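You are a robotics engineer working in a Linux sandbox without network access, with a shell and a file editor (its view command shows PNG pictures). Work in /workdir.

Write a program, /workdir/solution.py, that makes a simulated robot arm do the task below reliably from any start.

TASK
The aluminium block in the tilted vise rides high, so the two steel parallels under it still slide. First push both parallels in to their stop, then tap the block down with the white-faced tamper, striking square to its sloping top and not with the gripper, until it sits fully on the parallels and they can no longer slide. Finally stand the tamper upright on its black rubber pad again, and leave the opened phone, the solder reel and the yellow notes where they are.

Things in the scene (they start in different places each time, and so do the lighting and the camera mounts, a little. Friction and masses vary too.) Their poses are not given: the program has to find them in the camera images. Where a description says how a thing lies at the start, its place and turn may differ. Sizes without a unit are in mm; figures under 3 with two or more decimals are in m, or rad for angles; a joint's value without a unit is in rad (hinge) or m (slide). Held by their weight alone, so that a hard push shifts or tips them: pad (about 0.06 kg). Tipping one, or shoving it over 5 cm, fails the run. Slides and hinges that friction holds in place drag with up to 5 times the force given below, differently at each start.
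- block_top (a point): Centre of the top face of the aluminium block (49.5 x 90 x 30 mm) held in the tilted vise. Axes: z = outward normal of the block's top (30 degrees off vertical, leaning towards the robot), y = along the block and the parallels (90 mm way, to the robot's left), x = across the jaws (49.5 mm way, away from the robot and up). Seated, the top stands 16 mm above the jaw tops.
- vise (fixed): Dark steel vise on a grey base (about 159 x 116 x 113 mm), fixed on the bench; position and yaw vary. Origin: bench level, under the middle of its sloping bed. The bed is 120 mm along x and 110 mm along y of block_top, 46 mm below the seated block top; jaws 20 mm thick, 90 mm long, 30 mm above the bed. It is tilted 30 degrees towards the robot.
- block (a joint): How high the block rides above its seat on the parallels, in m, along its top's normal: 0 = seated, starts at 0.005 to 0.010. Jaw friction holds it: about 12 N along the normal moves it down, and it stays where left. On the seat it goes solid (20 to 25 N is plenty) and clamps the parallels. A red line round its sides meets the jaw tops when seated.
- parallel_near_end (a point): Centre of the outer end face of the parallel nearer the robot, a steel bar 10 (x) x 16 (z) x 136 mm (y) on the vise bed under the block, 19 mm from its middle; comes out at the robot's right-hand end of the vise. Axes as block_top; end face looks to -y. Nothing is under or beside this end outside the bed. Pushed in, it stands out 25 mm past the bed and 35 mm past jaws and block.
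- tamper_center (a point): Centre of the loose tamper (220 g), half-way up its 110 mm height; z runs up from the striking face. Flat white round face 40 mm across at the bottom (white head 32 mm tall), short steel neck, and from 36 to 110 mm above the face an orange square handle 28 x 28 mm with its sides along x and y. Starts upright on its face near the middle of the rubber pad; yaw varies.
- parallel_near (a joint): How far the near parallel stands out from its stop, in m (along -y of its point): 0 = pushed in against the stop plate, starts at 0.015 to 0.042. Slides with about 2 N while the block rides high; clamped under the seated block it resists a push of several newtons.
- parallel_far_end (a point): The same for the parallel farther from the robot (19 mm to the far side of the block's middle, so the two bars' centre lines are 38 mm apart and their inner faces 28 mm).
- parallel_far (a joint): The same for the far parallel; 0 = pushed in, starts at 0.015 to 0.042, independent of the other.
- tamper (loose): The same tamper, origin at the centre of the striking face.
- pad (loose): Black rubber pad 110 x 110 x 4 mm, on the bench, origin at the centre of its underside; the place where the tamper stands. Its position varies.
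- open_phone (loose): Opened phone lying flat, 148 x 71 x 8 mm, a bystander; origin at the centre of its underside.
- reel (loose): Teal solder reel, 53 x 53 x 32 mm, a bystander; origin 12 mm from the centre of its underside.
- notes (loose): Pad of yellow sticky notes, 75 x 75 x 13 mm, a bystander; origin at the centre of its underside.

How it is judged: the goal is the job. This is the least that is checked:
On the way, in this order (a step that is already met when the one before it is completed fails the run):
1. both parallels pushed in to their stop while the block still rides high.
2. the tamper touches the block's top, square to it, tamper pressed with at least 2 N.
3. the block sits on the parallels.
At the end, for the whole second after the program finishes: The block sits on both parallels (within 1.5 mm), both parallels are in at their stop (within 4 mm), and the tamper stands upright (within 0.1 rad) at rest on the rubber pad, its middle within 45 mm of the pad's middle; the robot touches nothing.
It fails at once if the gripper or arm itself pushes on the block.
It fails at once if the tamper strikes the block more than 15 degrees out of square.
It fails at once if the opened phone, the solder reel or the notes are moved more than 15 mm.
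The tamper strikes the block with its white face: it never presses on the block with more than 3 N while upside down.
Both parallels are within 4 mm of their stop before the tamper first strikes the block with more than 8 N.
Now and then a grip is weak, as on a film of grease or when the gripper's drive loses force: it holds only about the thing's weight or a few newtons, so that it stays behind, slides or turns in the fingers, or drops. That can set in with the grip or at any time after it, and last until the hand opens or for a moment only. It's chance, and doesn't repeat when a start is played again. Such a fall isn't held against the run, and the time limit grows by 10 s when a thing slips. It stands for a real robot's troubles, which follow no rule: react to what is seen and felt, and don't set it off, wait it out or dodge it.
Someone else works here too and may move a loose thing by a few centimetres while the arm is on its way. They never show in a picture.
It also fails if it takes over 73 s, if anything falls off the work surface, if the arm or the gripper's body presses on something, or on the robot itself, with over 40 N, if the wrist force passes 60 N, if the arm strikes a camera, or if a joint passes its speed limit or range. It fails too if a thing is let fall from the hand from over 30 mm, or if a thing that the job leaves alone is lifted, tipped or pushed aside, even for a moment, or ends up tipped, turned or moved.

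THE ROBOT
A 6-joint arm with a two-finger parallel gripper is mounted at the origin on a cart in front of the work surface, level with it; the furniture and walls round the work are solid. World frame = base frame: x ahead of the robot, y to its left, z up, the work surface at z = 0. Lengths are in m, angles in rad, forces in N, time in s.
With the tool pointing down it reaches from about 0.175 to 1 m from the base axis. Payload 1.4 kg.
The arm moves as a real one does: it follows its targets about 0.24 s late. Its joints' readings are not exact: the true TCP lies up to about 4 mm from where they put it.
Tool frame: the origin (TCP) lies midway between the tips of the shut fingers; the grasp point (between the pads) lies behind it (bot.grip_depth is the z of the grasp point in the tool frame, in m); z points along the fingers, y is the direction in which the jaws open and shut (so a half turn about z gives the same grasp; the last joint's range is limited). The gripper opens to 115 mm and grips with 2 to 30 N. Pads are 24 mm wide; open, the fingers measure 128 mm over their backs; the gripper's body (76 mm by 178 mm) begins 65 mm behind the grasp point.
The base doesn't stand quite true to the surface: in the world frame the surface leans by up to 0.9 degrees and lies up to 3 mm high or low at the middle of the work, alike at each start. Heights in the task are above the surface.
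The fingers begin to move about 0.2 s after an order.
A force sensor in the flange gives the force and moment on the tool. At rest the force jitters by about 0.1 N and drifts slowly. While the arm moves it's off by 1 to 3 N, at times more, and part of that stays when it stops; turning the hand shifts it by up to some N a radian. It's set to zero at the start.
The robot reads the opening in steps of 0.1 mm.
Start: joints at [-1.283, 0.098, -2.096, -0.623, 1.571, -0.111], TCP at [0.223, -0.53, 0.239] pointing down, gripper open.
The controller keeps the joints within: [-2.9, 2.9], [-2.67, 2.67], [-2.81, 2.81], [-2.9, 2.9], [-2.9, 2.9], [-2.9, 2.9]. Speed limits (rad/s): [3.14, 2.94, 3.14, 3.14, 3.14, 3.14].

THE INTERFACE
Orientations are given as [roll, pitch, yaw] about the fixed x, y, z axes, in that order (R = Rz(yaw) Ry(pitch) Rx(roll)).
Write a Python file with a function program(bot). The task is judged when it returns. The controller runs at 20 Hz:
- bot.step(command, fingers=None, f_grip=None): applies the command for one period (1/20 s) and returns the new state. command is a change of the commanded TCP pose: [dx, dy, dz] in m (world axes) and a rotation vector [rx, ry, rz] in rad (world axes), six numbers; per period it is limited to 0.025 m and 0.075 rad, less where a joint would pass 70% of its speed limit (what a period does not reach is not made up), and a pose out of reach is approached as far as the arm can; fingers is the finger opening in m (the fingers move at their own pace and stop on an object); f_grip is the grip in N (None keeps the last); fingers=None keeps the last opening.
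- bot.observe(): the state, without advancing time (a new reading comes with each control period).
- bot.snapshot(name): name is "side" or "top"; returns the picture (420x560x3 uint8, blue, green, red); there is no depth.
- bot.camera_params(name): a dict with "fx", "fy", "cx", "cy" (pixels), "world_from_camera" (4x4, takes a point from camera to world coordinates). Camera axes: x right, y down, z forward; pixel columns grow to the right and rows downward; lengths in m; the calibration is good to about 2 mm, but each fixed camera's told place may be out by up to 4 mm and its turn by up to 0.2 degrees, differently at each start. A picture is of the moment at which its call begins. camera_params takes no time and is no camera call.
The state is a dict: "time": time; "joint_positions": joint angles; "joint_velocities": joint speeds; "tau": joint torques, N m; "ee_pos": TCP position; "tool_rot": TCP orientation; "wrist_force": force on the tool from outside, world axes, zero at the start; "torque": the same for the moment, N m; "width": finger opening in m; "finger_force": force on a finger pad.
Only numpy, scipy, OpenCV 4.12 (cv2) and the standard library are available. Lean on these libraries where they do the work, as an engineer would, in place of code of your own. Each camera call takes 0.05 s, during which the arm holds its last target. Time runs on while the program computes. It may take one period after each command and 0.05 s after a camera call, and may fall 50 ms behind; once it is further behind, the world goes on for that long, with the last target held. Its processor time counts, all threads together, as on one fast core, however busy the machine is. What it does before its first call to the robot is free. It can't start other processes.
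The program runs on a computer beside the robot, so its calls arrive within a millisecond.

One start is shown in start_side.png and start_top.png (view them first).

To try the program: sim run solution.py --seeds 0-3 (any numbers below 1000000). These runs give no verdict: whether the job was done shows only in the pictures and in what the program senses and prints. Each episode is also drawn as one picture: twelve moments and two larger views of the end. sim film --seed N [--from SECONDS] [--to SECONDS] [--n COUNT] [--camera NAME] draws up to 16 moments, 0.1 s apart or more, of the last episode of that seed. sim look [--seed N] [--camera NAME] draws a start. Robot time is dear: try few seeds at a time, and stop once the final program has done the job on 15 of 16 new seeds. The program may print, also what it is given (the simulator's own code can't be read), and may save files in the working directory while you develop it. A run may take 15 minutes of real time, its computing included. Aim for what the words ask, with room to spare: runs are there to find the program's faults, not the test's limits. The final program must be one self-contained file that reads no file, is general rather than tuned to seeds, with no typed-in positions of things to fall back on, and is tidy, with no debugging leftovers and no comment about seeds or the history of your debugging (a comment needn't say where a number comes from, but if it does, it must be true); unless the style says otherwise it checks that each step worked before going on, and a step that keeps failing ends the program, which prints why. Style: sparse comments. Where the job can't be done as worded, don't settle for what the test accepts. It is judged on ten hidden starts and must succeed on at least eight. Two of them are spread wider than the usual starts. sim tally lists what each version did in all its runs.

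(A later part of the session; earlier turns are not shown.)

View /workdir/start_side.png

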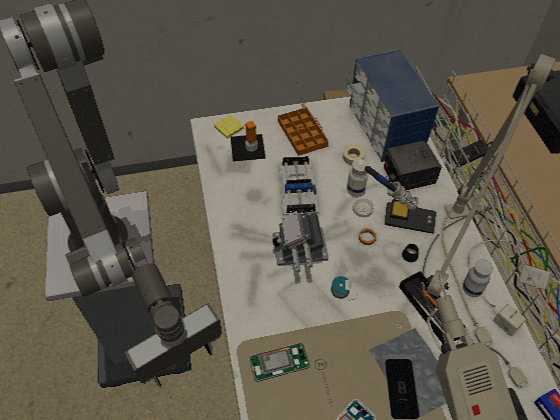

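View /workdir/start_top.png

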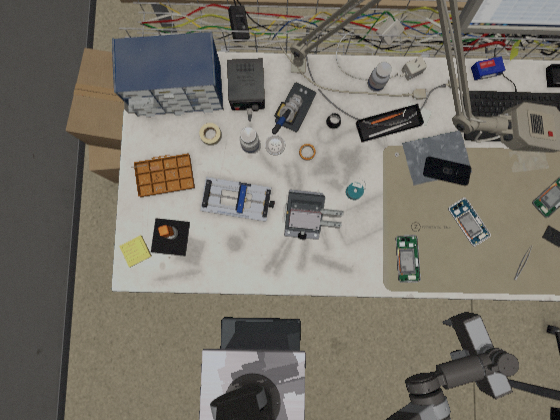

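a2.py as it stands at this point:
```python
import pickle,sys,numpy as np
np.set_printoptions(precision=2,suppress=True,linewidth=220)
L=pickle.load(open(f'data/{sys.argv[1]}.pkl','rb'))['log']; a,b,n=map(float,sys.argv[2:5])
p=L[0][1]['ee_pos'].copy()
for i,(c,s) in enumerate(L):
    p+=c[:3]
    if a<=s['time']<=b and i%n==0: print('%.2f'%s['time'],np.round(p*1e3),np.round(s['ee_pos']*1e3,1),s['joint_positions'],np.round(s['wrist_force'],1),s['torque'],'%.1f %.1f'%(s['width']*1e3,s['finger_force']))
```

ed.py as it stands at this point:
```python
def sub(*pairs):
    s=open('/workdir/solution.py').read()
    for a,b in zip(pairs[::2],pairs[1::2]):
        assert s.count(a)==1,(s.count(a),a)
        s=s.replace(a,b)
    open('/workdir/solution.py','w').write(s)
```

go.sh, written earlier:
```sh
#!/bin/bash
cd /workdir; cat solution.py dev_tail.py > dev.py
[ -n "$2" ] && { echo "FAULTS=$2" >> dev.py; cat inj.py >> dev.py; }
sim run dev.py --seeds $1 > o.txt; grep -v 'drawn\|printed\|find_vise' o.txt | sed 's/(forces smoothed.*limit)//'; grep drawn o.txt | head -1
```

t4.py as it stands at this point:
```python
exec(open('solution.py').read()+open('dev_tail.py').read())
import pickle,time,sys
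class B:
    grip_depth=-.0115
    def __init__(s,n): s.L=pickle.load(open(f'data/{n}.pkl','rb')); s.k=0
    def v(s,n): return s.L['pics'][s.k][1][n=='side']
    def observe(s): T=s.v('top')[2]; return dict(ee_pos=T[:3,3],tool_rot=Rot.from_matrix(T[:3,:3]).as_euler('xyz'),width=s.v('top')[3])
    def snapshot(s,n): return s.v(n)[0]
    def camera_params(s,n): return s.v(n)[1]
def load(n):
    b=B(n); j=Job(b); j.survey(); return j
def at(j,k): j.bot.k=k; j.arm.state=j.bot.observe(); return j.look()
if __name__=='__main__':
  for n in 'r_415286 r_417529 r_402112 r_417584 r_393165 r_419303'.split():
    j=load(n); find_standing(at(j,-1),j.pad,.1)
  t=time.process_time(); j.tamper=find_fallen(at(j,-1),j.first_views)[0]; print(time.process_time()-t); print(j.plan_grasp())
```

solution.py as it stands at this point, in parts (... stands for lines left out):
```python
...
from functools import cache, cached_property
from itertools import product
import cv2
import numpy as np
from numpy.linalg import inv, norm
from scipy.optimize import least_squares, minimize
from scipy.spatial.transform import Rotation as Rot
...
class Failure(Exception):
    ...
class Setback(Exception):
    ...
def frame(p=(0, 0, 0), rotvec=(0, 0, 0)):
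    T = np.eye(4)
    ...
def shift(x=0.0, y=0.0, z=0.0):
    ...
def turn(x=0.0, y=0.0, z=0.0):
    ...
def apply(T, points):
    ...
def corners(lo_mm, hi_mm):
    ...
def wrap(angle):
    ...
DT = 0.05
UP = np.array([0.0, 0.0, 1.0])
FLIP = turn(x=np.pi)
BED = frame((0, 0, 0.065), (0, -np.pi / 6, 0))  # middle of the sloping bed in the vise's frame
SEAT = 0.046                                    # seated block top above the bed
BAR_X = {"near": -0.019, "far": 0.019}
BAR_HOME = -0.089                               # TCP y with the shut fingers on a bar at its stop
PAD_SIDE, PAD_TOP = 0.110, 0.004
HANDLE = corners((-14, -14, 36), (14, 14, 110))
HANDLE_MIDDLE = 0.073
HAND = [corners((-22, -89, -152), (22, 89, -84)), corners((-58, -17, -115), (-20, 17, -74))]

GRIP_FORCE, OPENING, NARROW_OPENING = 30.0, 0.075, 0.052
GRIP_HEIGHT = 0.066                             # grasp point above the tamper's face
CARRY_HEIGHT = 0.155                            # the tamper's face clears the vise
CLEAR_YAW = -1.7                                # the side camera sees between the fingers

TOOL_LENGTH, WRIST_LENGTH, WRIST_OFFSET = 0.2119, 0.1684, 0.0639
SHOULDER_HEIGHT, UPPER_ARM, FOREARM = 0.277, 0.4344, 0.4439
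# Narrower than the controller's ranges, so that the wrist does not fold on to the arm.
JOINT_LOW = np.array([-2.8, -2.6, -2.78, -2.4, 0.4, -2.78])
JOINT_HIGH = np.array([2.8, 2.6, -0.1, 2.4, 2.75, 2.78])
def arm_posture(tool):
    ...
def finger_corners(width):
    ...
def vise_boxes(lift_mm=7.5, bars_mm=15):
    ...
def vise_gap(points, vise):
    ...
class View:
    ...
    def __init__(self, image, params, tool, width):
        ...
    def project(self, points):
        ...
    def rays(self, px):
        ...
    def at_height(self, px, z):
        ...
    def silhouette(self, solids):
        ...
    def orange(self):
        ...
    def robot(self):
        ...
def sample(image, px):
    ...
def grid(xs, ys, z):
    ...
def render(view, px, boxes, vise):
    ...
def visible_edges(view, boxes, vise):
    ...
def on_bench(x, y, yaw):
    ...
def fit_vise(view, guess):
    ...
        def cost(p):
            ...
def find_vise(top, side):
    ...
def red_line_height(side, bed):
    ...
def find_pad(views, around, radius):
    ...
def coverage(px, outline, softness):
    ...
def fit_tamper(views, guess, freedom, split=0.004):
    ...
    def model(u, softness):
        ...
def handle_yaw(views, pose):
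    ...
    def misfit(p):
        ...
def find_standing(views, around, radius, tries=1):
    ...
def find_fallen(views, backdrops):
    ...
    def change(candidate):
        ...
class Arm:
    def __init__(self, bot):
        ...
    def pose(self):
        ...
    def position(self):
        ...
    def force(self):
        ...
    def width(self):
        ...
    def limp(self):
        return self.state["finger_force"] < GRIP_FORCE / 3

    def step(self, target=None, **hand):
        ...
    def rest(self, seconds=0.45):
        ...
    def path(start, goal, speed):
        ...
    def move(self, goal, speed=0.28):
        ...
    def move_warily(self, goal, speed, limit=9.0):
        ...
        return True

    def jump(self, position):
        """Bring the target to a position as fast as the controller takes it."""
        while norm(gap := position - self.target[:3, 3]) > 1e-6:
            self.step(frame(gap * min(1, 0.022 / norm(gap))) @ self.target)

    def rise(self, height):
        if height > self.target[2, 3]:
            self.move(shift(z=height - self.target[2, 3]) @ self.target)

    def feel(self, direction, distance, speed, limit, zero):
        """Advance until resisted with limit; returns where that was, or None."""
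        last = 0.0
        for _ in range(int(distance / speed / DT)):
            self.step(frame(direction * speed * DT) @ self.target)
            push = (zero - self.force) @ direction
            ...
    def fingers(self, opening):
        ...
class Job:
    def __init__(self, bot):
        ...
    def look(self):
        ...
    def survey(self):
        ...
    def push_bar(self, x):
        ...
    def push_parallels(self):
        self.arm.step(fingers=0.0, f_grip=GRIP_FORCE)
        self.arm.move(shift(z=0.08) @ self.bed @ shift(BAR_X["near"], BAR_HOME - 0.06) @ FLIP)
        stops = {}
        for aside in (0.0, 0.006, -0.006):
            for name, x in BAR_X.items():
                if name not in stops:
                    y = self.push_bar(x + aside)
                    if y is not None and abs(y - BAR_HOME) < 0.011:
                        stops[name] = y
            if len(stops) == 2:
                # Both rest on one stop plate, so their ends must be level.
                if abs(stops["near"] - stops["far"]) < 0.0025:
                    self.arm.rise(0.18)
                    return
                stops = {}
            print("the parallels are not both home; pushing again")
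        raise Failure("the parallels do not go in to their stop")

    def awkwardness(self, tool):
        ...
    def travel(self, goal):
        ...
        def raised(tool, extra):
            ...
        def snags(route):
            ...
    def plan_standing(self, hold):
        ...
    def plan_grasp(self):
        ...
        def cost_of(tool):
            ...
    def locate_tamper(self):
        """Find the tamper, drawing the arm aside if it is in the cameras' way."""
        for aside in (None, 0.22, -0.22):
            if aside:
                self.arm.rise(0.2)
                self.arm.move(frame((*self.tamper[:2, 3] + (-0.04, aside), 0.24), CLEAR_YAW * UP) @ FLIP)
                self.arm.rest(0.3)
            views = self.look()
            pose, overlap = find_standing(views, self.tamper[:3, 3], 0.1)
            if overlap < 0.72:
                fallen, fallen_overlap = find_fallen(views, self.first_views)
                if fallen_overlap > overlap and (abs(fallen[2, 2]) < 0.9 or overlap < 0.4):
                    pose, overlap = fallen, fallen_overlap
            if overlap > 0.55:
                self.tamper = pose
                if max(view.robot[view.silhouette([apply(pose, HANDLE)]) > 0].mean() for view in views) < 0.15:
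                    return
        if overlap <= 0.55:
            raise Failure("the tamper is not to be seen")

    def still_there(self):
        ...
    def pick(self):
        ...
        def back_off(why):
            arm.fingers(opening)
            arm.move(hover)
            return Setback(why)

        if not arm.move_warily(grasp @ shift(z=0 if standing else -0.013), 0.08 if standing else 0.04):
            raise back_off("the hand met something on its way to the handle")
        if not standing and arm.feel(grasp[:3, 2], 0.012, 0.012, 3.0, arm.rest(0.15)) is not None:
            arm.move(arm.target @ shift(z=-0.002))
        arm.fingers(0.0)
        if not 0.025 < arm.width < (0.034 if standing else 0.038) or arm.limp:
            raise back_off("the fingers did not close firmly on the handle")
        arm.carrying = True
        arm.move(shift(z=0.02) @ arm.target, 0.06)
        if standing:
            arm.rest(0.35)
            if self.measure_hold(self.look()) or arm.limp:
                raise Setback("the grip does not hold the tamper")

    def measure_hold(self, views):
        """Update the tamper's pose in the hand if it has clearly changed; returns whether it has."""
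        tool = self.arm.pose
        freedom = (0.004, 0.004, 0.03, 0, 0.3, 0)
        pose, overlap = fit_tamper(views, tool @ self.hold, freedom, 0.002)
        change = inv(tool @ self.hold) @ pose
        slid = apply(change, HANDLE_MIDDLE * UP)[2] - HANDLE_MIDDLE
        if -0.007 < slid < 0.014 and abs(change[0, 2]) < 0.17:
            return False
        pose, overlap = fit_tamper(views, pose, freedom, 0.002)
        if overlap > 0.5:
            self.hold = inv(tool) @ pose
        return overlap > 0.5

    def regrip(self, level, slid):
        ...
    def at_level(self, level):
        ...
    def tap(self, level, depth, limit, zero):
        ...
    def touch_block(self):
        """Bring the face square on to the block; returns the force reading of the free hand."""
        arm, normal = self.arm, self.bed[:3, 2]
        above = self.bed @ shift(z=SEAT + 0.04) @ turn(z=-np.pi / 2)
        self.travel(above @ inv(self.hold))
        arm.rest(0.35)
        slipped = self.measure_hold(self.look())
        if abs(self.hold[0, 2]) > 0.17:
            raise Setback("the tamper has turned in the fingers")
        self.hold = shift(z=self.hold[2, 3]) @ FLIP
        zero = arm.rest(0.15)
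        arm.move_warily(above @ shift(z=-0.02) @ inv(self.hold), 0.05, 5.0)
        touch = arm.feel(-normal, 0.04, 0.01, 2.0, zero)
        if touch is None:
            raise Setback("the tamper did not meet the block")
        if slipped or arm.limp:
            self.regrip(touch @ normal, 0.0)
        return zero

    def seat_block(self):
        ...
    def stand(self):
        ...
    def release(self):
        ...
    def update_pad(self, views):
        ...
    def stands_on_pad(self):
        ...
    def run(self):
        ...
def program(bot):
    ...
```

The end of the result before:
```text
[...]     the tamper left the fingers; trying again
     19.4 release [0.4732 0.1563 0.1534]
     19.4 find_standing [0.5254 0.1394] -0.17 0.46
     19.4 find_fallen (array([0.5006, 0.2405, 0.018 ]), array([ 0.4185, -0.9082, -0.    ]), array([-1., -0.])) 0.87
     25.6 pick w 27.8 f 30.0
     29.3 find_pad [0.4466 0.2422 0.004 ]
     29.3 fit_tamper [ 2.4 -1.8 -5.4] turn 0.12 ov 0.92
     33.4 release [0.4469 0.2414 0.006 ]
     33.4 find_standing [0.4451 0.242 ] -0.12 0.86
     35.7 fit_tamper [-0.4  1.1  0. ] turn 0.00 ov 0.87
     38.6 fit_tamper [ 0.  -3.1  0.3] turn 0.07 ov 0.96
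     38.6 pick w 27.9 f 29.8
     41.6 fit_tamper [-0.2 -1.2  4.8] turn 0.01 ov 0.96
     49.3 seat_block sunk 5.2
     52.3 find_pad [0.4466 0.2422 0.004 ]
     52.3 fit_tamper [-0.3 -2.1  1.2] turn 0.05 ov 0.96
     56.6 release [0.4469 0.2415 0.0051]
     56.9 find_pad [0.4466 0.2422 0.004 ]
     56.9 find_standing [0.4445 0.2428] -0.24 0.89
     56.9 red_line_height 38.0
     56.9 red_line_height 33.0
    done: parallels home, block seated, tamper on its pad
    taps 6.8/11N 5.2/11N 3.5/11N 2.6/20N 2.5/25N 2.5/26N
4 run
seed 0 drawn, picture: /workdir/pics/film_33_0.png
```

```bash
cd /workdir; python3 a2.py r_417584 15.6 18.8 3; sim film --seed 0 --from 17.8 --to 20 --n 12
```

View /workdir/pics/film_33_0.png

```text
15.68 [509. 187.  59.] [509.5 186.2  60.7] [ 0.23  0.42 -2.27 -1.12  1.57  1.96] [ 1.  -1.4 -0.7] [-0.02 -0.02  0.01] 75.1 0.0
15.83 [509. 187.  59.] [509.3 186.2  60.2] [ 0.23  0.42 -2.27 -1.13  1.57  1.96] [ 1.4 -1.8 -0.5] [-0.01 -0.02  0.01] 65.2 0.0
15.98 [509. 187.  59.] [509.2 186.1  59.9] [ 0.23  0.43 -2.27 -1.13  1.57  1.96] [ 1.2 -2.  -0.1] [-0.02 -0.03  0.02] 42.1 0.0
16.13 [509. 187.  59.] [509.1 186.2  59.8] [ 0.23  0.43 -2.27 -1.13  1.57  1.96] [ 0.6 -1.8  0.5] [-0.    0.09  0.  ] 28.1 29.7
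16.28 [509. 187.  62.] [509.  186.2  59.8] [ 0.23  0.43 -2.27 -1.13  1.57  1.96] [ 0.9 -1.7 -0.8] [0.01 0.01 0.  ] 27.9 17.6
16.43 [509. 187.  75.] [508.5 186.   60.5] [ 0.23  0.42 -2.27 -1.12  1.57  1.96] [ 0.8 -1.4 -1.7] [-0.02 -0.22  0.01] 27.9 13.3
16.58 [509. 187.  79.] [508.5 186.   69.1] [ 0.23  0.4  -2.27 -1.1   1.57  1.96] [-0.8 -0.2 -2.3] [0.05 0.13 0.01] 27.9 13.3
16.73 [509. 187.  79.] [509.3 186.2  77.8] [ 0.23  0.38 -2.27 -1.08  1.57  1.96] [-0.3 -1.6 -2.1] [0.02 0.16 0.01] 27.9 13.3
16.88 [509. 187.  79.] [509.1 186.1  79.2] [ 0.23  0.37 -2.27 -1.07  1.57  1.96] [ 0.5 -1.4 -2.3] [-0.01 -0.21 -0.01] 27.9 13.3
17.13 [509. 187.  93.] [508.8 186.   79.4] [ 0.23  0.37 -2.27 -1.07  1.57  1.96] [ 0.9 -0.9 -2.5] [-0.02 -0.24  0.  ] 27.9 13.3
17.28 [509. 187. 107.] [507.8 185.8  86. ] [ 0.23  0.35 -2.27 -1.05  1.57  1.96] [ 1.5 -1.9 -3.8] [-0.04 -0.22 -0.  ] 27.9 13.3
17.43 [494. 179. 107.] [509.1 185.9 102. ] [ 0.23  0.31 -2.27 -1.01  1.57  1.96] [-0.3 -1.1 -2.3] [0.06 0.13 0.01] 27.9 13.3
17.58 [479. 171. 107.] [502.3 181.3 108. ] [ 0.24  0.29 -2.28 -0.98  1.53  1.96] [ 1.2 -0.9 -3. ] [ 0.04 -0.06  0.02] 27.8 30.0
17.73 [479. 171. 107.] [487.1 174.9 108.2] [ 0.26  0.26 -2.3  -0.95  1.48  1.97] [ 0.9 -0.8 -3.5] [0.07 0.04 0.  ] 27.8 30.0
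17.88 [479. 171. 107.] [482.  172.1 109. ] [ 0.26  0.25 -2.31 -0.94  1.46  1.97] [ 0.5 -0.6 -3.9] [ 0.12 -0.01  0.02] 27.8 30.0
18.19 [479. 171. 110.] [479.8 170.3 108.1] [ 0.27  0.25 -2.31 -0.94  1.45  1.97] [ 1.3 -2.  -3.3] [ 0.13 -0.03  0.01] 27.8 30.0
18.34 [479. 171. 132.] [478.7 170.  109.4] [ 0.27  0.24 -2.31 -0.93  1.45  1.97] [ 1.7 -0.9 -3.5] [ 0.14 -0.06  0.01] 27.8 30.0
18.49 [480. 172. 135.] [478.5 169.9 122.2] [ 0.27  0.21 -2.31 -0.89  1.45  1.97] [ 0.7 -1.3 -2.9] [ 0.12 -0.01  0.  ] 27.8 30.0
18.64 [480. 172. 135.] [481.2 171.8 135.4] [ 0.27  0.18 -2.3  -0.87  1.45  1.97] [ 0.9 -0.6 -3.1] [ 0.15 -0.05  0.01] 27.8 30.0
18.79 [480. 172. 135.] [480.1 171.5 135.8] [ 0.27  0.18 -2.3  -0.86  1.46  1.97] [ 0.5 -0.5 -4. ] [ 0.11 -0.03  0.03] 27.8 30.0
picture: /workdir/pics/part_0_0.png
```

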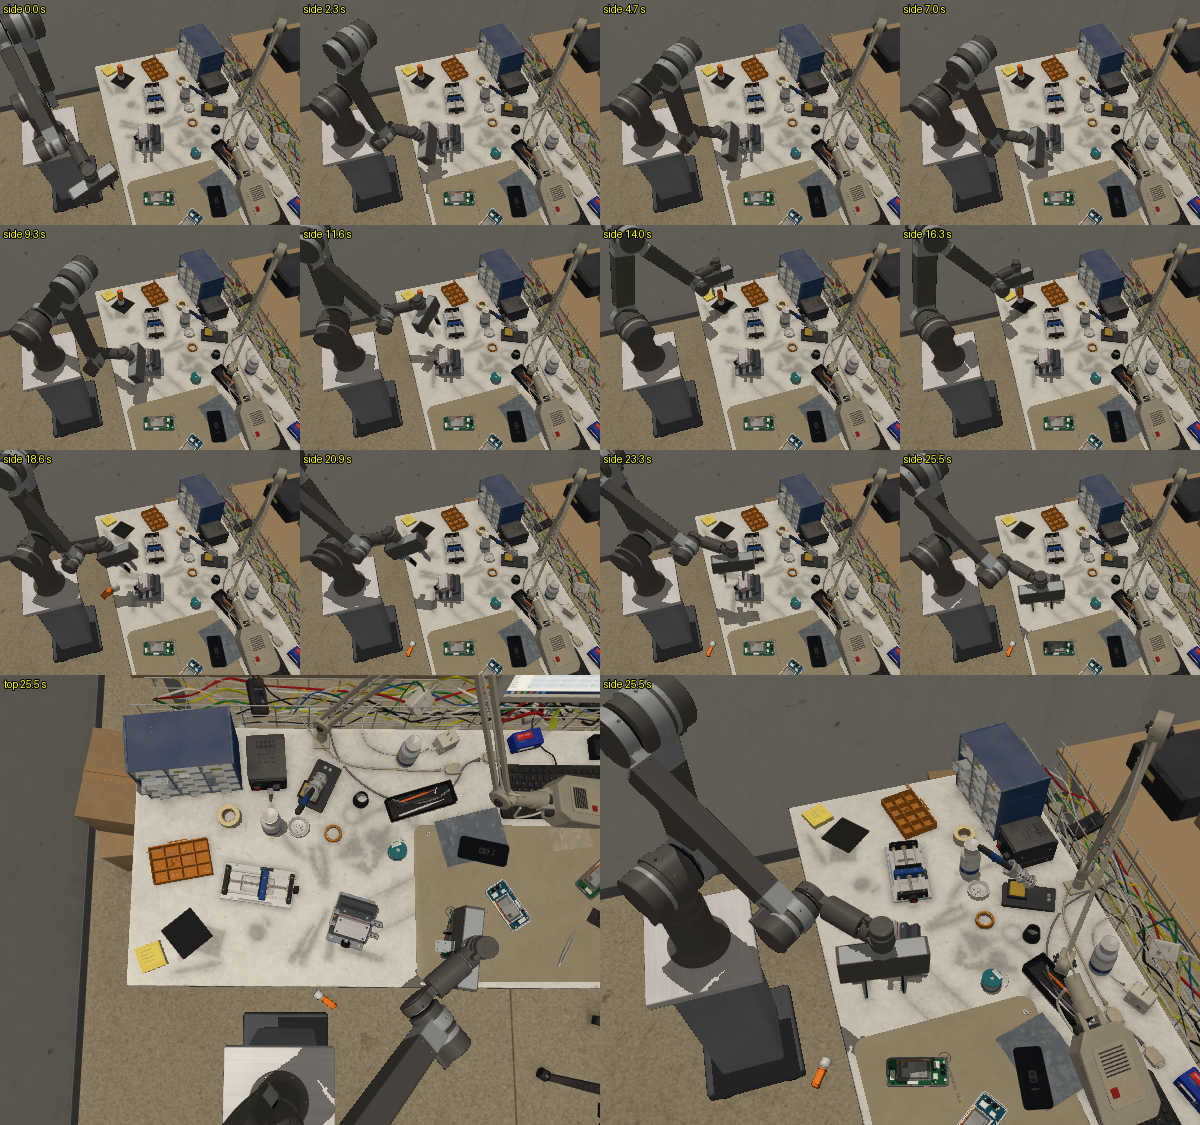

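```bash
cd /workdir; python3 - <<'E'
from ed import sub
sub('< GRIP_FORCE / 3','< 0.7 * GRIP_FORCE',
'''            if self.measure_hold(self.look()) or arm.limp:
                raise Setback("the grip does not hold the tamper")''','''            if self.measure_hold(self.look()) or arm.limp:
                arm.feel(-UP, 0.02, 0.012, 2.0, arm.rest(0.15))
                arm.carrying = False
                raise back_off("the grip does not hold the tamper")''',
'''        freedom = (0.004, 0.004, 0.03, 0, 0.3, 0)
        pose, overlap = fit_tamper(views, tool @ self.hold, freedom, 0.002)
''','''        pose, _ = fit_tamper(views, tool @ self.hold, (0.004, 0.004, 0.03, 0, 0.3, 0), 0.002)
''',
'''        if -0.007 < slid < 0.014 and abs(change[0, 2]) < 0.17:
            return False
        pose, overlap = fit_tamper(views, pose, freedom, 0.002)
''','''        turned = abs(change[0, 2]) > TURN_LIMIT
        if -0.007 < slid < 0.014 and not turned:
            return False
        guess = pose if turned else tool @ self.hold @ shift(z=slid)
        pose, overlap = fit_tamper(views, guess, (0.004, 0.004, 0.03, 0, 0.3 * turned, 0), 0.002)
''',
'if abs(self.hold[0, 2]) > 0.17:','if abs(self.hold[0, 2]) > TURN_LIMIT:',
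'CLEAR_YAW = -1.7 ','TURN_LIMIT = 0.17                               # a larger angle in the fingers counts as a slip\nCLEAR_YAW = -1.7 ',
'''                self.arm.rise(0.2)
                self.arm.move(frame(''','''                self.travel(frame(''',
'''    def rise(self, height):
        if height > self.target[2, 3]:
            self.move(shift(z=height - self.target[2, 3]) @ self.target)

''','',
'self.arm.rise(0.18)','self.arm.move(shift(z=0.11) @ self.arm.target)')
E
python3 - <<'E'
import glob,os
exec(open('/workdir/t4.py').read().split("if __name")[0].replace("+open('dev_tail.py').read()",""))
np.set_printoptions(precision=2,suppress=True)
for f in sorted(glob.glob('data/r_*')):
    j=load(os.path.basename(f)[:-4]); Q=np.array([s['joint_positions'] for c,s in j.bot.L['log']]); print(j.vise[:2,3],round(j.vise[1,0],2),Q.min(0)[2:4],Q.max(0)[5].round(2))
for x,y,a in product((.46,.49),(-.05,-.25),(-.5,.5)):
    b=on_bench(x,y,a)@BED; print(x,y,a,arm_posture(b@shift(z=SEAT+.04+.055)@turn(z=-np.pi/2)@FLIP)[0],arm_posture(shift(z=.08)@b@shift(-.019,-.15)@FLIP)[0])
E
./go.sh 1,2,8,12 "{'r_417529':('open',1.6,.5),'r_402112':('weak',7,1.5),'r_392056':('open',13.3,.5),'r_398815':('open',1.0,.5)}"
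```

```text
[ 0.46 -0.31] 0.17 [-2.63 -1.54] 2.08
[ 0.49 -0.15] 0.17 [-2.66 -1.85] 2.19
[ 0.64 -0.16] 0.21 [-2.46 -1.64] 2.66
[ 0.56 -0.23] -0.13 [-2.59 -1.85] 2.7
[ 0.5 -0.1] -0.28 [-2.72 -2.21] 1.79
[ 0.51 -0.28] -0.27 [-2.57 -1.9 ] 1.64
[ 0.62 -0.24] -0.19 [-2.4  -1.79] 2.11
[ 0.53 -0.21] -0.07 [-2.58 -1.88] 1.81
[ 0.5  -0.21] -0.24 [-2.64 -2.02] 2.68
[ 0.53 -0.22] -0.21 [-2.58 -1.94] 2.1
[ 0.51 -0.2 ] -0.29 [-2.69 -2.05] 1.75
[ 0.57 -0.27] -0.14 [-2.52 -1.78] 2.53
[ 0.54 -0.16] 0.27 [-2.54 -1.69] 2.15
[ 0.57 -0.14] 0.05 [-2.53 -1.87] 1.98
[ 0.56 -0.16] -0.25 [-2.56 -2.02] 2.89
[ 0.45 -0.15] -0.16 [-2.81 -2.17] 1.92
0.46 -0.05 -0.5 [-0.1   0.02 -2.79 -1.73  1.37  1.92] [-0.62  0.39 -2.78 -2.12  1.63 -0.11]
0.46 -0.05 0.5 [-0.61 -0.16 -2.75 -1.27  2.03  0.52] [-0.65  0.34 -2.4  -1.39  2.04 -1.09]
0.46 -0.25 -0.5 [-0.68  0.12 -2.69 -1.76  1.66  1.41] [-1.01  0.41 -2.51 -1.81  1.82 -0.45]
0.46 -0.25 0.5 [-0.97  0.02 -2.46 -0.97  2.09  0.11] [-0.91  0.45 -2.09 -1.06  2.09 -1.38]
0.49 -0.05 -0.5 [-0.09  0.08 -2.72 -1.72  1.37  1.93] [-0.57  0.39 -2.71 -2.06  1.61 -0.06]
0.49 -0.05 0.5 [-0.56 -0.06 -2.68 -1.33  2.02  0.57] [-0.61  0.38 -2.33 -1.39  2.04 -1.05]
0.49 -0.25 -0.5 [-0.63  0.17 -2.63 -1.75  1.64  1.46] [-0.95  0.43 -2.45 -1.8   1.79 -0.39]
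0.49 -0.25 0.5 [-0.92  0.08 -2.42 -1.01  2.09  0.17] [-0.87  0.49 -2.03 -1.06  2.08 -1.34]
seed 1: ran (21.6 s, 0.8 s of it while the program computed)
  peaks : {'wrist_N': 28.14, 'joint_speed': 0.58}
    r_417529
      0.0 find_standing [0.4854 0.1779] 1.19 0.89
      0.0 find_pad [0.4764 0.1959 0.004 ]
      6.4 push_bar -88.8
     10.0 push_bar -88.5
     10.5 find_standing [0.4853 0.1779] 1.19 0.89
     13.9 fit_tamper [0.3 0.6 0. ] turn 0.00 ov 0.89
     16.8 fit_tamper [ 0.2 -1.1  0.1] turn 0.05 ov 0.98
     16.8 pick w 27.9 f 29.9
     17.6 INJECT ('open', 1.6, 0.5)
    the tamper left the fingers; trying again
     20.1 release [ 0.4998 -0.0639  0.1544]
     20.1 find_standing [ 0.4357 -0.1518] -0.15 0.63
     20.1 find_fallen (array([ 0.4542, -0.0564,  0.018 ]), array([-0.1892, -0.9819, -0.    ]), array([-1.,  0.])) 0.91
    stopped: the tamper lies where the hand cannot take it
    taps 
seed 2: ran (36.43 s, 0.68 s of it while the program computed)
  peaks : {'wrist_N': 28.9, 'joint_speed': 0.44}
    r_402112
      0.0 find_standing [0.518  0.2345] -0.92 0.85
      0.0 find_pad [0.512  0.2375 0.004 ]
      5.7 push_bar -92.0
      9.1 push_bar -91.8
      9.6 find_standing [0.518  0.2342] -0.92 0.84
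     12.5 fit_tamper [-1.  -0.3  0. ] turn 0.00 ov 0.86
     15.4 fit_tamper [0.9 0.5 2.7] turn 0.06 ov 0.96
     15.4 pick w 27.8 f 29.9
     18.2 fit_tamper [ 0.7 -0.4  1.5] turn 0.11 ov 0.95
     21.6 INJECT ('weak', 7, 1.5)
    the grip is weak; taking the handle afresh
     27.3 seat_block sunk 9.1
     30.1 find_pad [0.512  0.2375 0.004 ]
     30.1 fit_tamper [0.1 0.6 5.5] turn 0.06 ov 0.95
     34.5 release [0.5126 0.2368 0.0033]
     34.8 find_pad [0.512  0.2375 0.004 ]
     34.8 find_standing [0.5127 0.2396] -0.03 0.92
     34.8 red_line_height 38.5
     34.8 red_line_height 31.0
    done: parallels home, block seated, tamper on its pad
    taps 10.1/10N 7.8/11N 5.5/11N 3.7/10N 2.1/14N 2.0/28N 1.9/30N
seed 8: ran (34.06 s, 0.71 s of it while the program computed)
  peaks : {'wrist_N': 27.41, 'joint_speed': 0.6}
    r_392056
      0.0 find_standing [0.4472 0.0679] -0.7 0.82
      0.0 find_pad [0.4502 0.0769 0.004 ]
      6.6 push_bar -84.1
     10.5 push_bar -83.7
     11.0 find_standing [0.4473 0.068 ] 0.96 0.82
     14.7 fit_tamper [-1.2 -0.1  0. ] turn 0.00 ov 0.81
     17.5 fit_tamper [-0.3  0.   3.3] turn -0.01 ov 0.96
     17.5 pick w 28.1 f 29.7
     19.8 fit_tamper [-1.1 -1.4  6. ] turn -0.01 ov 0.94
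     27.4 seat_block sunk 6.7
     29.5 find_pad [0.4502 0.0739 0.004 ]
     29.5 fit_tamper [ 0.2 -0.4  4.5] turn 0.02 ov 0.96
     30.1 INJECT ('open', 13.3, 0.5)
     32.2 release [0.4505 0.076  0.0166]
     32.5 find_pad [0.4502 0.0739 0.004 ]
     32.5 find_standing [0.4463 0.077 ] -0.09 0.89
     32.5 red_line_height 39.5
     32.5 red_line_height 32.5
    done: parallels home, block seated, tamper on its pad
    taps 6.5/11N 4.6/12N 2.7/12N 0.8/12N 0.5/26N 0.5/30N
seed 12: stopped at 23.07 s: the arm or the gripper's body pressed on something with over 40 N (gripper body/arm wrist3 on screw_case_c0) (23.07 s, 0.86 s of it while the program computed)
  peaks : {'wrist_N': 37.6, 'joint_speed': 0.6}
    r_398815
      0.0 find_standing [0.4969 0.1488] -0.39 0.84
      0.0 find_pad [0.4879 0.1278 0.004 ]
      6.0 push_bar -88.5
      9.8 push_bar -88.2
     10.2 find_standing [0.4969 0.1491] -0.39 0.83
     13.2 fit_tamper [-0.9  0.1  0. ] turn 0.00 ov 0.84
     16.1 fit_tamper [ 1.1 -3.9  3.1] turn 0.02 ov 0.92
     16.1 pick w 27.8 f 29.9
     16.3 INJECT ('open', 1.0, 0.5)
    the tamper left the fingers; trying again
     18.8 release [0.504  0.1207 0.1535]
     18.8 find_standing [0.5583 0.1954] -0.75 0.47
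     18.8 find_fallen (array([0.526, 0.181, 0.057]), array([ 0.571 ,  0.6138, -0.5452]), array([-0.831 ,  0.1103])) 0.80
    taps 
4 run
seed 1 drawn, picture: /workdir/pics/film_37_1.png
```

View /workdir/pics/film_37_12.png

View /workdir/pics/film_37_1.png

```bash
cd /workdir; python3 a2.py r_419343 16 21 4; python3 a2.py r_419343 33 35.5 4
```

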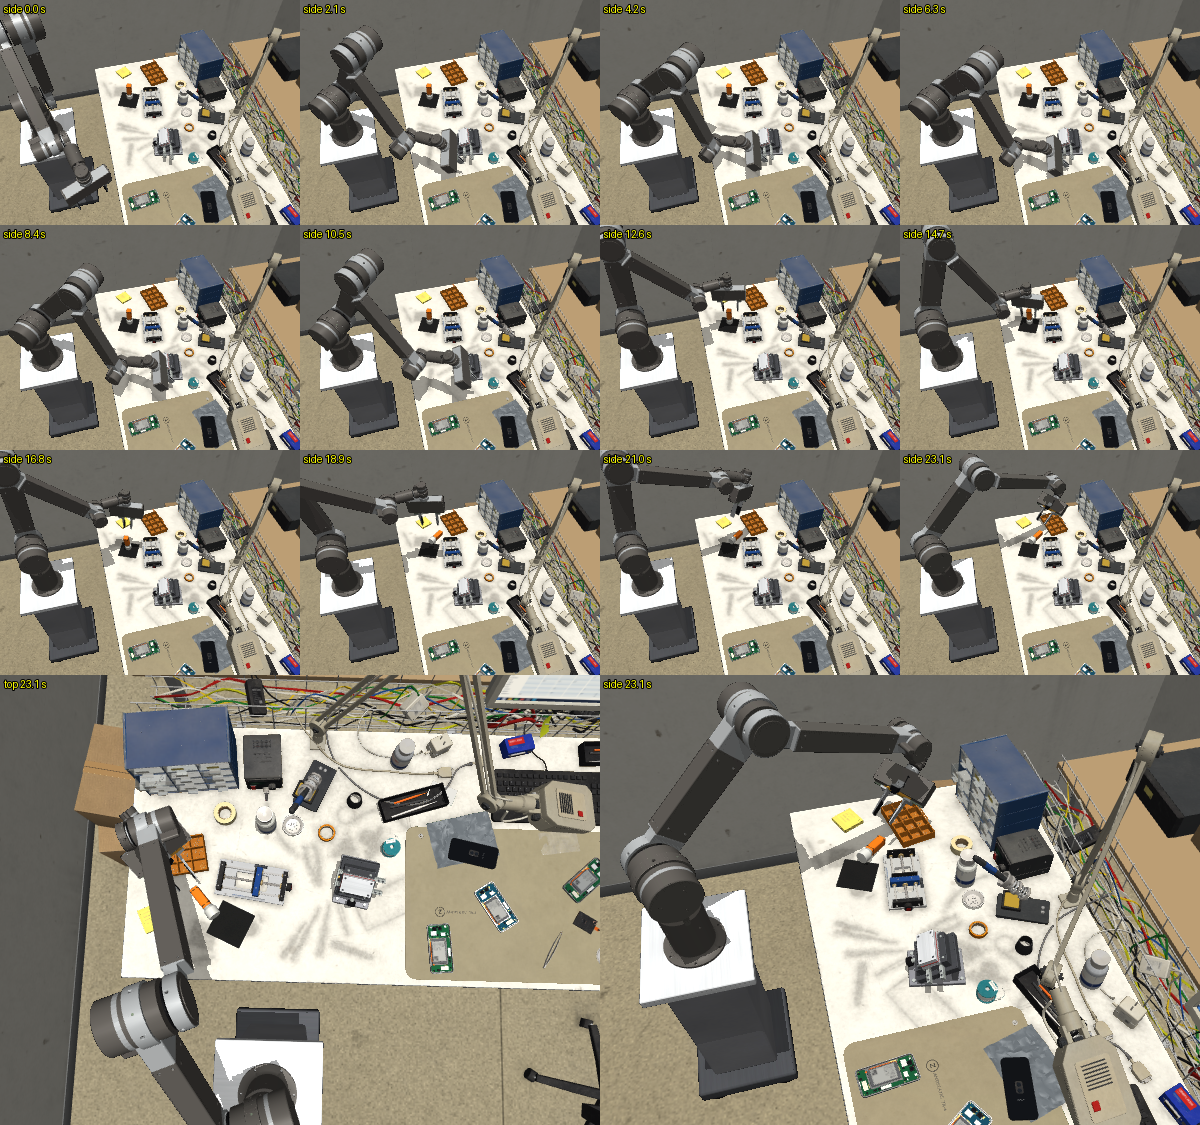

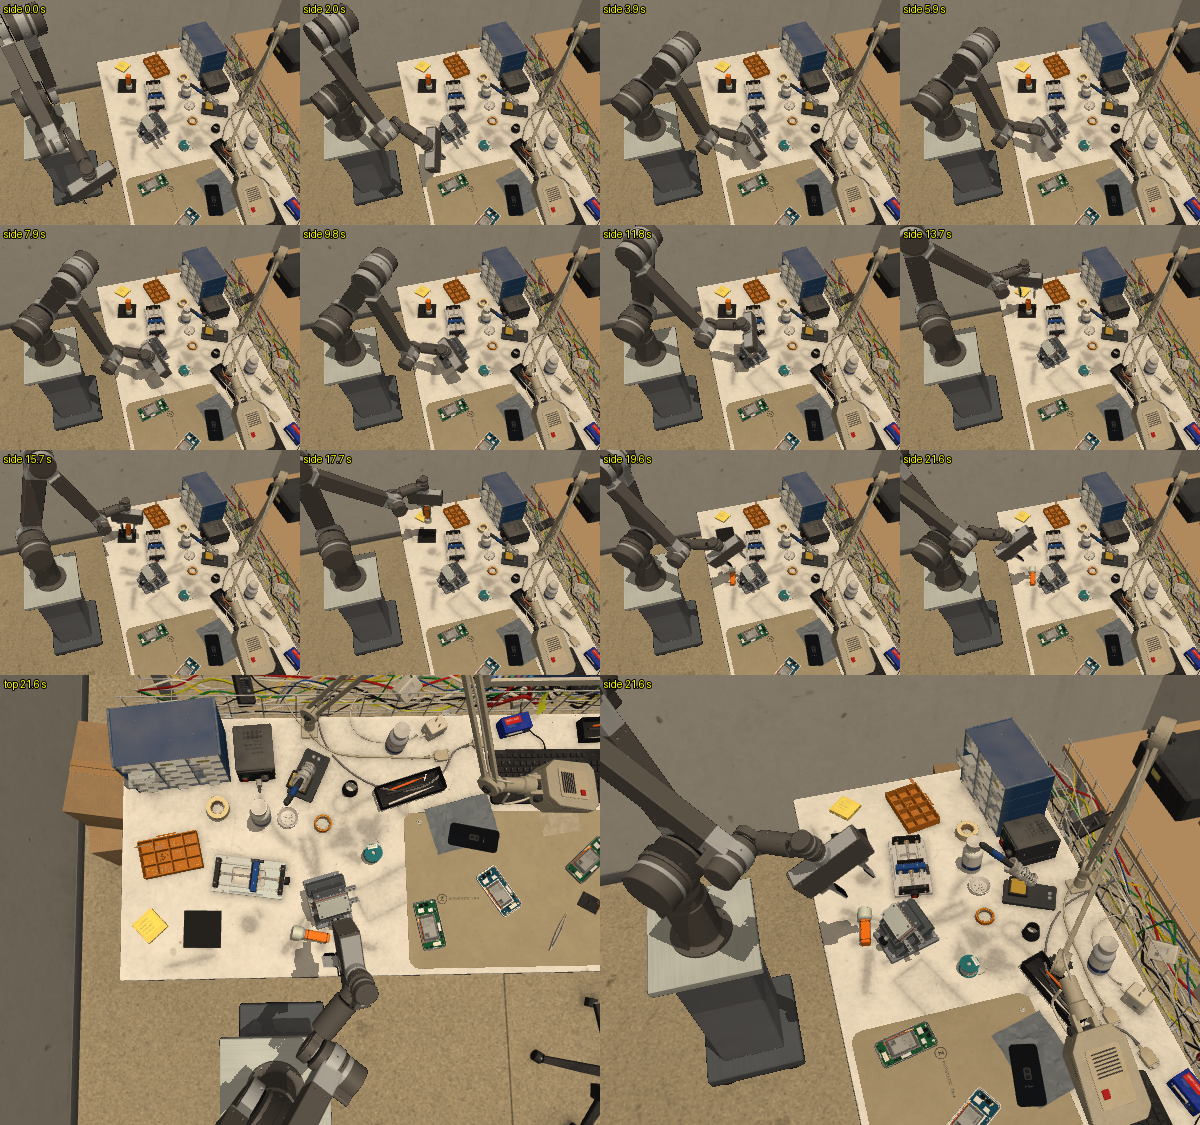

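```text
16.07 [500. 106.  99.] [499.5 105.2  79.2] [ 0.08  0.33 -2.35 -1.1   1.57  1.92] [-0.1 -2.  -2.7] [-0.05 -0.01 -0.01] 27.9 29.8
16.27 [500. 106. 174.] [497.7 105.   97.7] [ 0.08  0.27 -2.34 -1.03  1.57  1.92] [ 0.7 -1.2 -5. ] [-0.03  0.   -0.02] 27.9 29.8
16.48 [500. 106. 249.] [500.8 105.3 161.9] [ 0.08  0.11 -2.31 -0.84  1.57  1.92] [ 0.6 -3.2 -2.6] [-0.05 -0.01 -0.03] 27.9 29.8
16.68 [499. 104. 269.] [503.7 105.5 235.6] [ 0.08 -0.04 -2.25 -0.65  1.57  1.92] [ 2.3 -1.2 -1. ] [-0.05 -0.02  0.  ] 27.9 29.8
16.88 [482.  70. 268.] [501.  102.3 266.9] [ 0.08 -0.1  -2.22 -0.57  1.57  1.91] [ 1.1 -1.7 -2.3] [ 0.06 -0.04 -0.01] 27.9 29.8
17.07 [448.   3. 266.] [484.5  71.8 267.4] [ 0.02 -0.16 -2.3  -0.64  1.56  1.83] [ 2.1 -0.5 -2.9] [ 0.05  0.   -0.01] 27.9 29.8
17.27 [410. -71. 264.] [454.9  11.3 266.9] [-0.12 -0.28 -2.46 -0.8   1.57  1.67] [ 1.2 -3.2 -2.3] [ 0.    0.19 -0.02] 27.9 29.8
17.48 [ 384. -125.  263.] [419.4 -59.  264.3] [-0.33 -0.39 -2.62 -1.    1.64  1.45] [-1.8 -4.7 -3.3] [-0.06  0.39 -0.04] 27.9 29.8
17.68 [ 377. -138.  260.] [ 390.5 -112.7  261.5] [-0.53 -0.43 -2.71 -1.14  1.73  1.26] [-0.8 -3.6 -1.7] [-0.07  0.53 -0.07] 27.9 29.8
17.88 [ 377. -138.  218.] [ 379.7 -134.3  259.3] [-0.61 -0.42 -2.75 -1.23  1.78  1.18] [-1.8 -1.9 -1.4] [ 0.02  0.52 -0.06] 27.9 29.8
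18.07 [ 377. -138.  187.] [ 379.2 -139.1  228.2] [-0.63 -0.26 -2.79 -1.45  1.79  1.16] [-0.8 -1.2 -0.9] [ 0.05  0.55 -0.05] 27.9 29.8
18.27 [ 377. -138.  187.] [ 377.  -138.3  191.3] [-0.63 -0.07 -2.81 -1.63  1.8   1.16] [-1.2 -2.2 -2.3] [ 0.05  0.6  -0.03] 27.9 29.8
18.57 [ 377. -138.  187.] [ 378.7 -139.2  189.9] [-0.63 -0.03 -2.81 -1.69  1.8   1.16] [-1.7 -1.7 -1.4] [ 0.03  0.53 -0.05] 27.9 29.8
18.77 [ 378. -138.  184.] [ 378.7 -139.3  189.4] [-0.63 -0.03 -2.81 -1.69  1.8   1.16] [-1.2 -1.7 -1.5] [ 0.03  0.54 -0.04] 27.9 29.8
18.98 [ 385. -139.  172.] [ 380.  -139.8  186.3] [-0.63 -0.   -2.81 -1.72  1.8   1.16] [-1.9 -1.6 -1.6] [ 0.04  0.55 -0.05] 27.9 29.8
19.18 [ 387. -139.  169.] [ 385.  -140.6  175.1] [-0.62  0.08 -2.8  -1.78  1.79  1.17] [-0.8 -1.9 -2.4] [ 0.05  0.56 -0.07] 27.9 29.8
19.38 [ 387. -139.  169.] [ 387.3 -140.7  170.7] [-0.62  0.11 -2.79 -1.81  1.79  1.17] [-1.3 -1.  -1.2] [ 0.06  0.55 -0.03] 27.9 29.8
19.57 [ 387. -140.  168.] [ 388.3 -140.9  171.8] [-0.62  0.11 -2.79 -1.81  1.79  1.17] [-1.2 -1.1 -1.7] [ 0.07  0.54 -0.04] 27.9 29.8
19.77 [ 388. -140.  166.] [ 389.1 -141.   170.2] [-0.62  0.12 -2.79 -1.82  1.79  1.17] [-1.7 -1.4 -1.8] [ 0.05  0.56 -0.04] 27.9 29.8
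19.98 [ 389. -140.  165.] [ 389.9 -141.1  168. ] [-0.62  0.14 -2.79 -1.83  1.79  1.17] [-1.5 -1.5 -1.6] [ 0.04  0.56 -0.05] 27.9 29.8
20.18 [ 390. -140.  163.] [ 390.9 -141.2  166.3] [-0.61  0.15 -2.78 -1.84  1.79  1.17] [-0.9 -1.4 -0.8] [ 0.02  0.55 -0.05] 27.9 29.8
20.38 [ 391. -140.  161.] [ 391.9 -141.4  164.6] [-0.61  0.16 -2.78 -1.85  1.79  1.17] [-1.3 -1.6 -1.6] [ 0.04  0.55 -0.05] 27.9 29.8
20.57 [ 392. -140.  159.] [ 392.9 -141.5  162.9] [-0.61  0.17 -2.78 -1.86  1.79  1.18] [-1.3 -2.  -0.8] [ 0.04  0.53 -0.06] 27.9 29.8
20.77 [ 393. -141.  158.] [ 393.9 -141.7  161.2] [-0.61  0.19 -2.78 -1.87  1.79  1.18] [-1.6 -1.8 -0.6] [ 0.03  0.52 -0.06] 27.9 29.8
20.98 [ 396. -142.  158.] [ 394.7 -142.   160.5] [-0.61  0.19 -2.78 -1.88  1.79  1.18] [-8.3  1.   7.5] [0.36 1.13 0.05] 27.9 29.8
33.17 [ 400. -143.  151.] [ 403.1 -144.7  150.4] [-0.6   0.27 -2.75 -1.94  1.78  1.19] [-16.7   2.3  18.1] [0.53 1.12 0.21] 27.8 30.0
33.38 [ 396. -142.  157.] [ 402.4 -144.2  151.1] [-0.6   0.26 -2.75 -1.92  1.78  1.18] [-0.2 -1.5 -1.5] [ 0.03  0.5  -0.04] 27.8 30.0
33.58 [ 385. -140.  177.] [ 397.  -143.   156.5] [-0.61  0.21 -2.77 -1.87  1.79  1.18] [-0.4 -1.6 -2.7] [ 0.04  0.55 -0.04] 27.8 30.0
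33.77 [ 385. -140.  211.] [ 389.3 -142.   175.5] [-0.62  0.08 -2.79 -1.78  1.79  1.17] [-1.5 -1.2 -1.1] [ 0.02  0.54 -0.04] 27.8 30.0
33.98 [ 385. -140.  258.] [ 386.4 -141.2  202.9] [-0.62 -0.11 -2.78 -1.56  1.79  1.17] [-2.9 -0.3 -3.3] [ 0.06  0.59 -0.05] 27.8 30.0
34.17 [ 391. -127.  261.] [ 388.6 -142.6  250.7] [-0.62 -0.32 -2.75 -1.34  1.79  1.17] [-1.5 -1.8 -0.3] [-0.    0.47 -0.07] 27.8 30.0
34.38 [415. -73. 263.] [ 392.3 -128.2  259.2] [-0.57 -0.38 -2.72 -1.23  1.75  1.21] [-2.1 -2.3 -1.7] [-0.07  0.58 -0.1 ] 27.8 30.0
34.58 [448.   2. 265.] [413.3 -82.4 261.2] [-0.4  -0.38 -2.65 -1.08  1.66  1.35] [-2.2 -1.7 -1.2] [-0.02  0.45 -0.06] 27.8 30.0
34.77 [478.  70. 267.] [445.5 -14.5 265.5] [-0.19 -0.31 -2.51 -0.87  1.59  1.53] [ 0.1 -0.5 -0.5] [-0.01  0.25 -0.02] 27.8 30.0
34.98 [493. 104. 268.] [475.2  51.7 268.2] [-0.02 -0.21 -2.35 -0.68  1.57  1.68] [ 1.1 -1.4 -0.4] [0.03 0.07 0.01] 27.8 30.0
35.17 [494. 106. 245.] [491.7  91.  268.6] [ 0.06 -0.13 -2.25 -0.58  1.57  1.75] [ 0.4 -2.  -1.8] [ 0.03 -0.02 -0.02] 27.8 30.0
35.38 [494. 106. 166.] [496.4 101.5 248.4] [ 0.08 -0.08 -2.25 -0.62  1.57  1.78] [ 1.5 -2.2 -1.4] [-0.03 -0.   -0.04] 27.8 30.0
```

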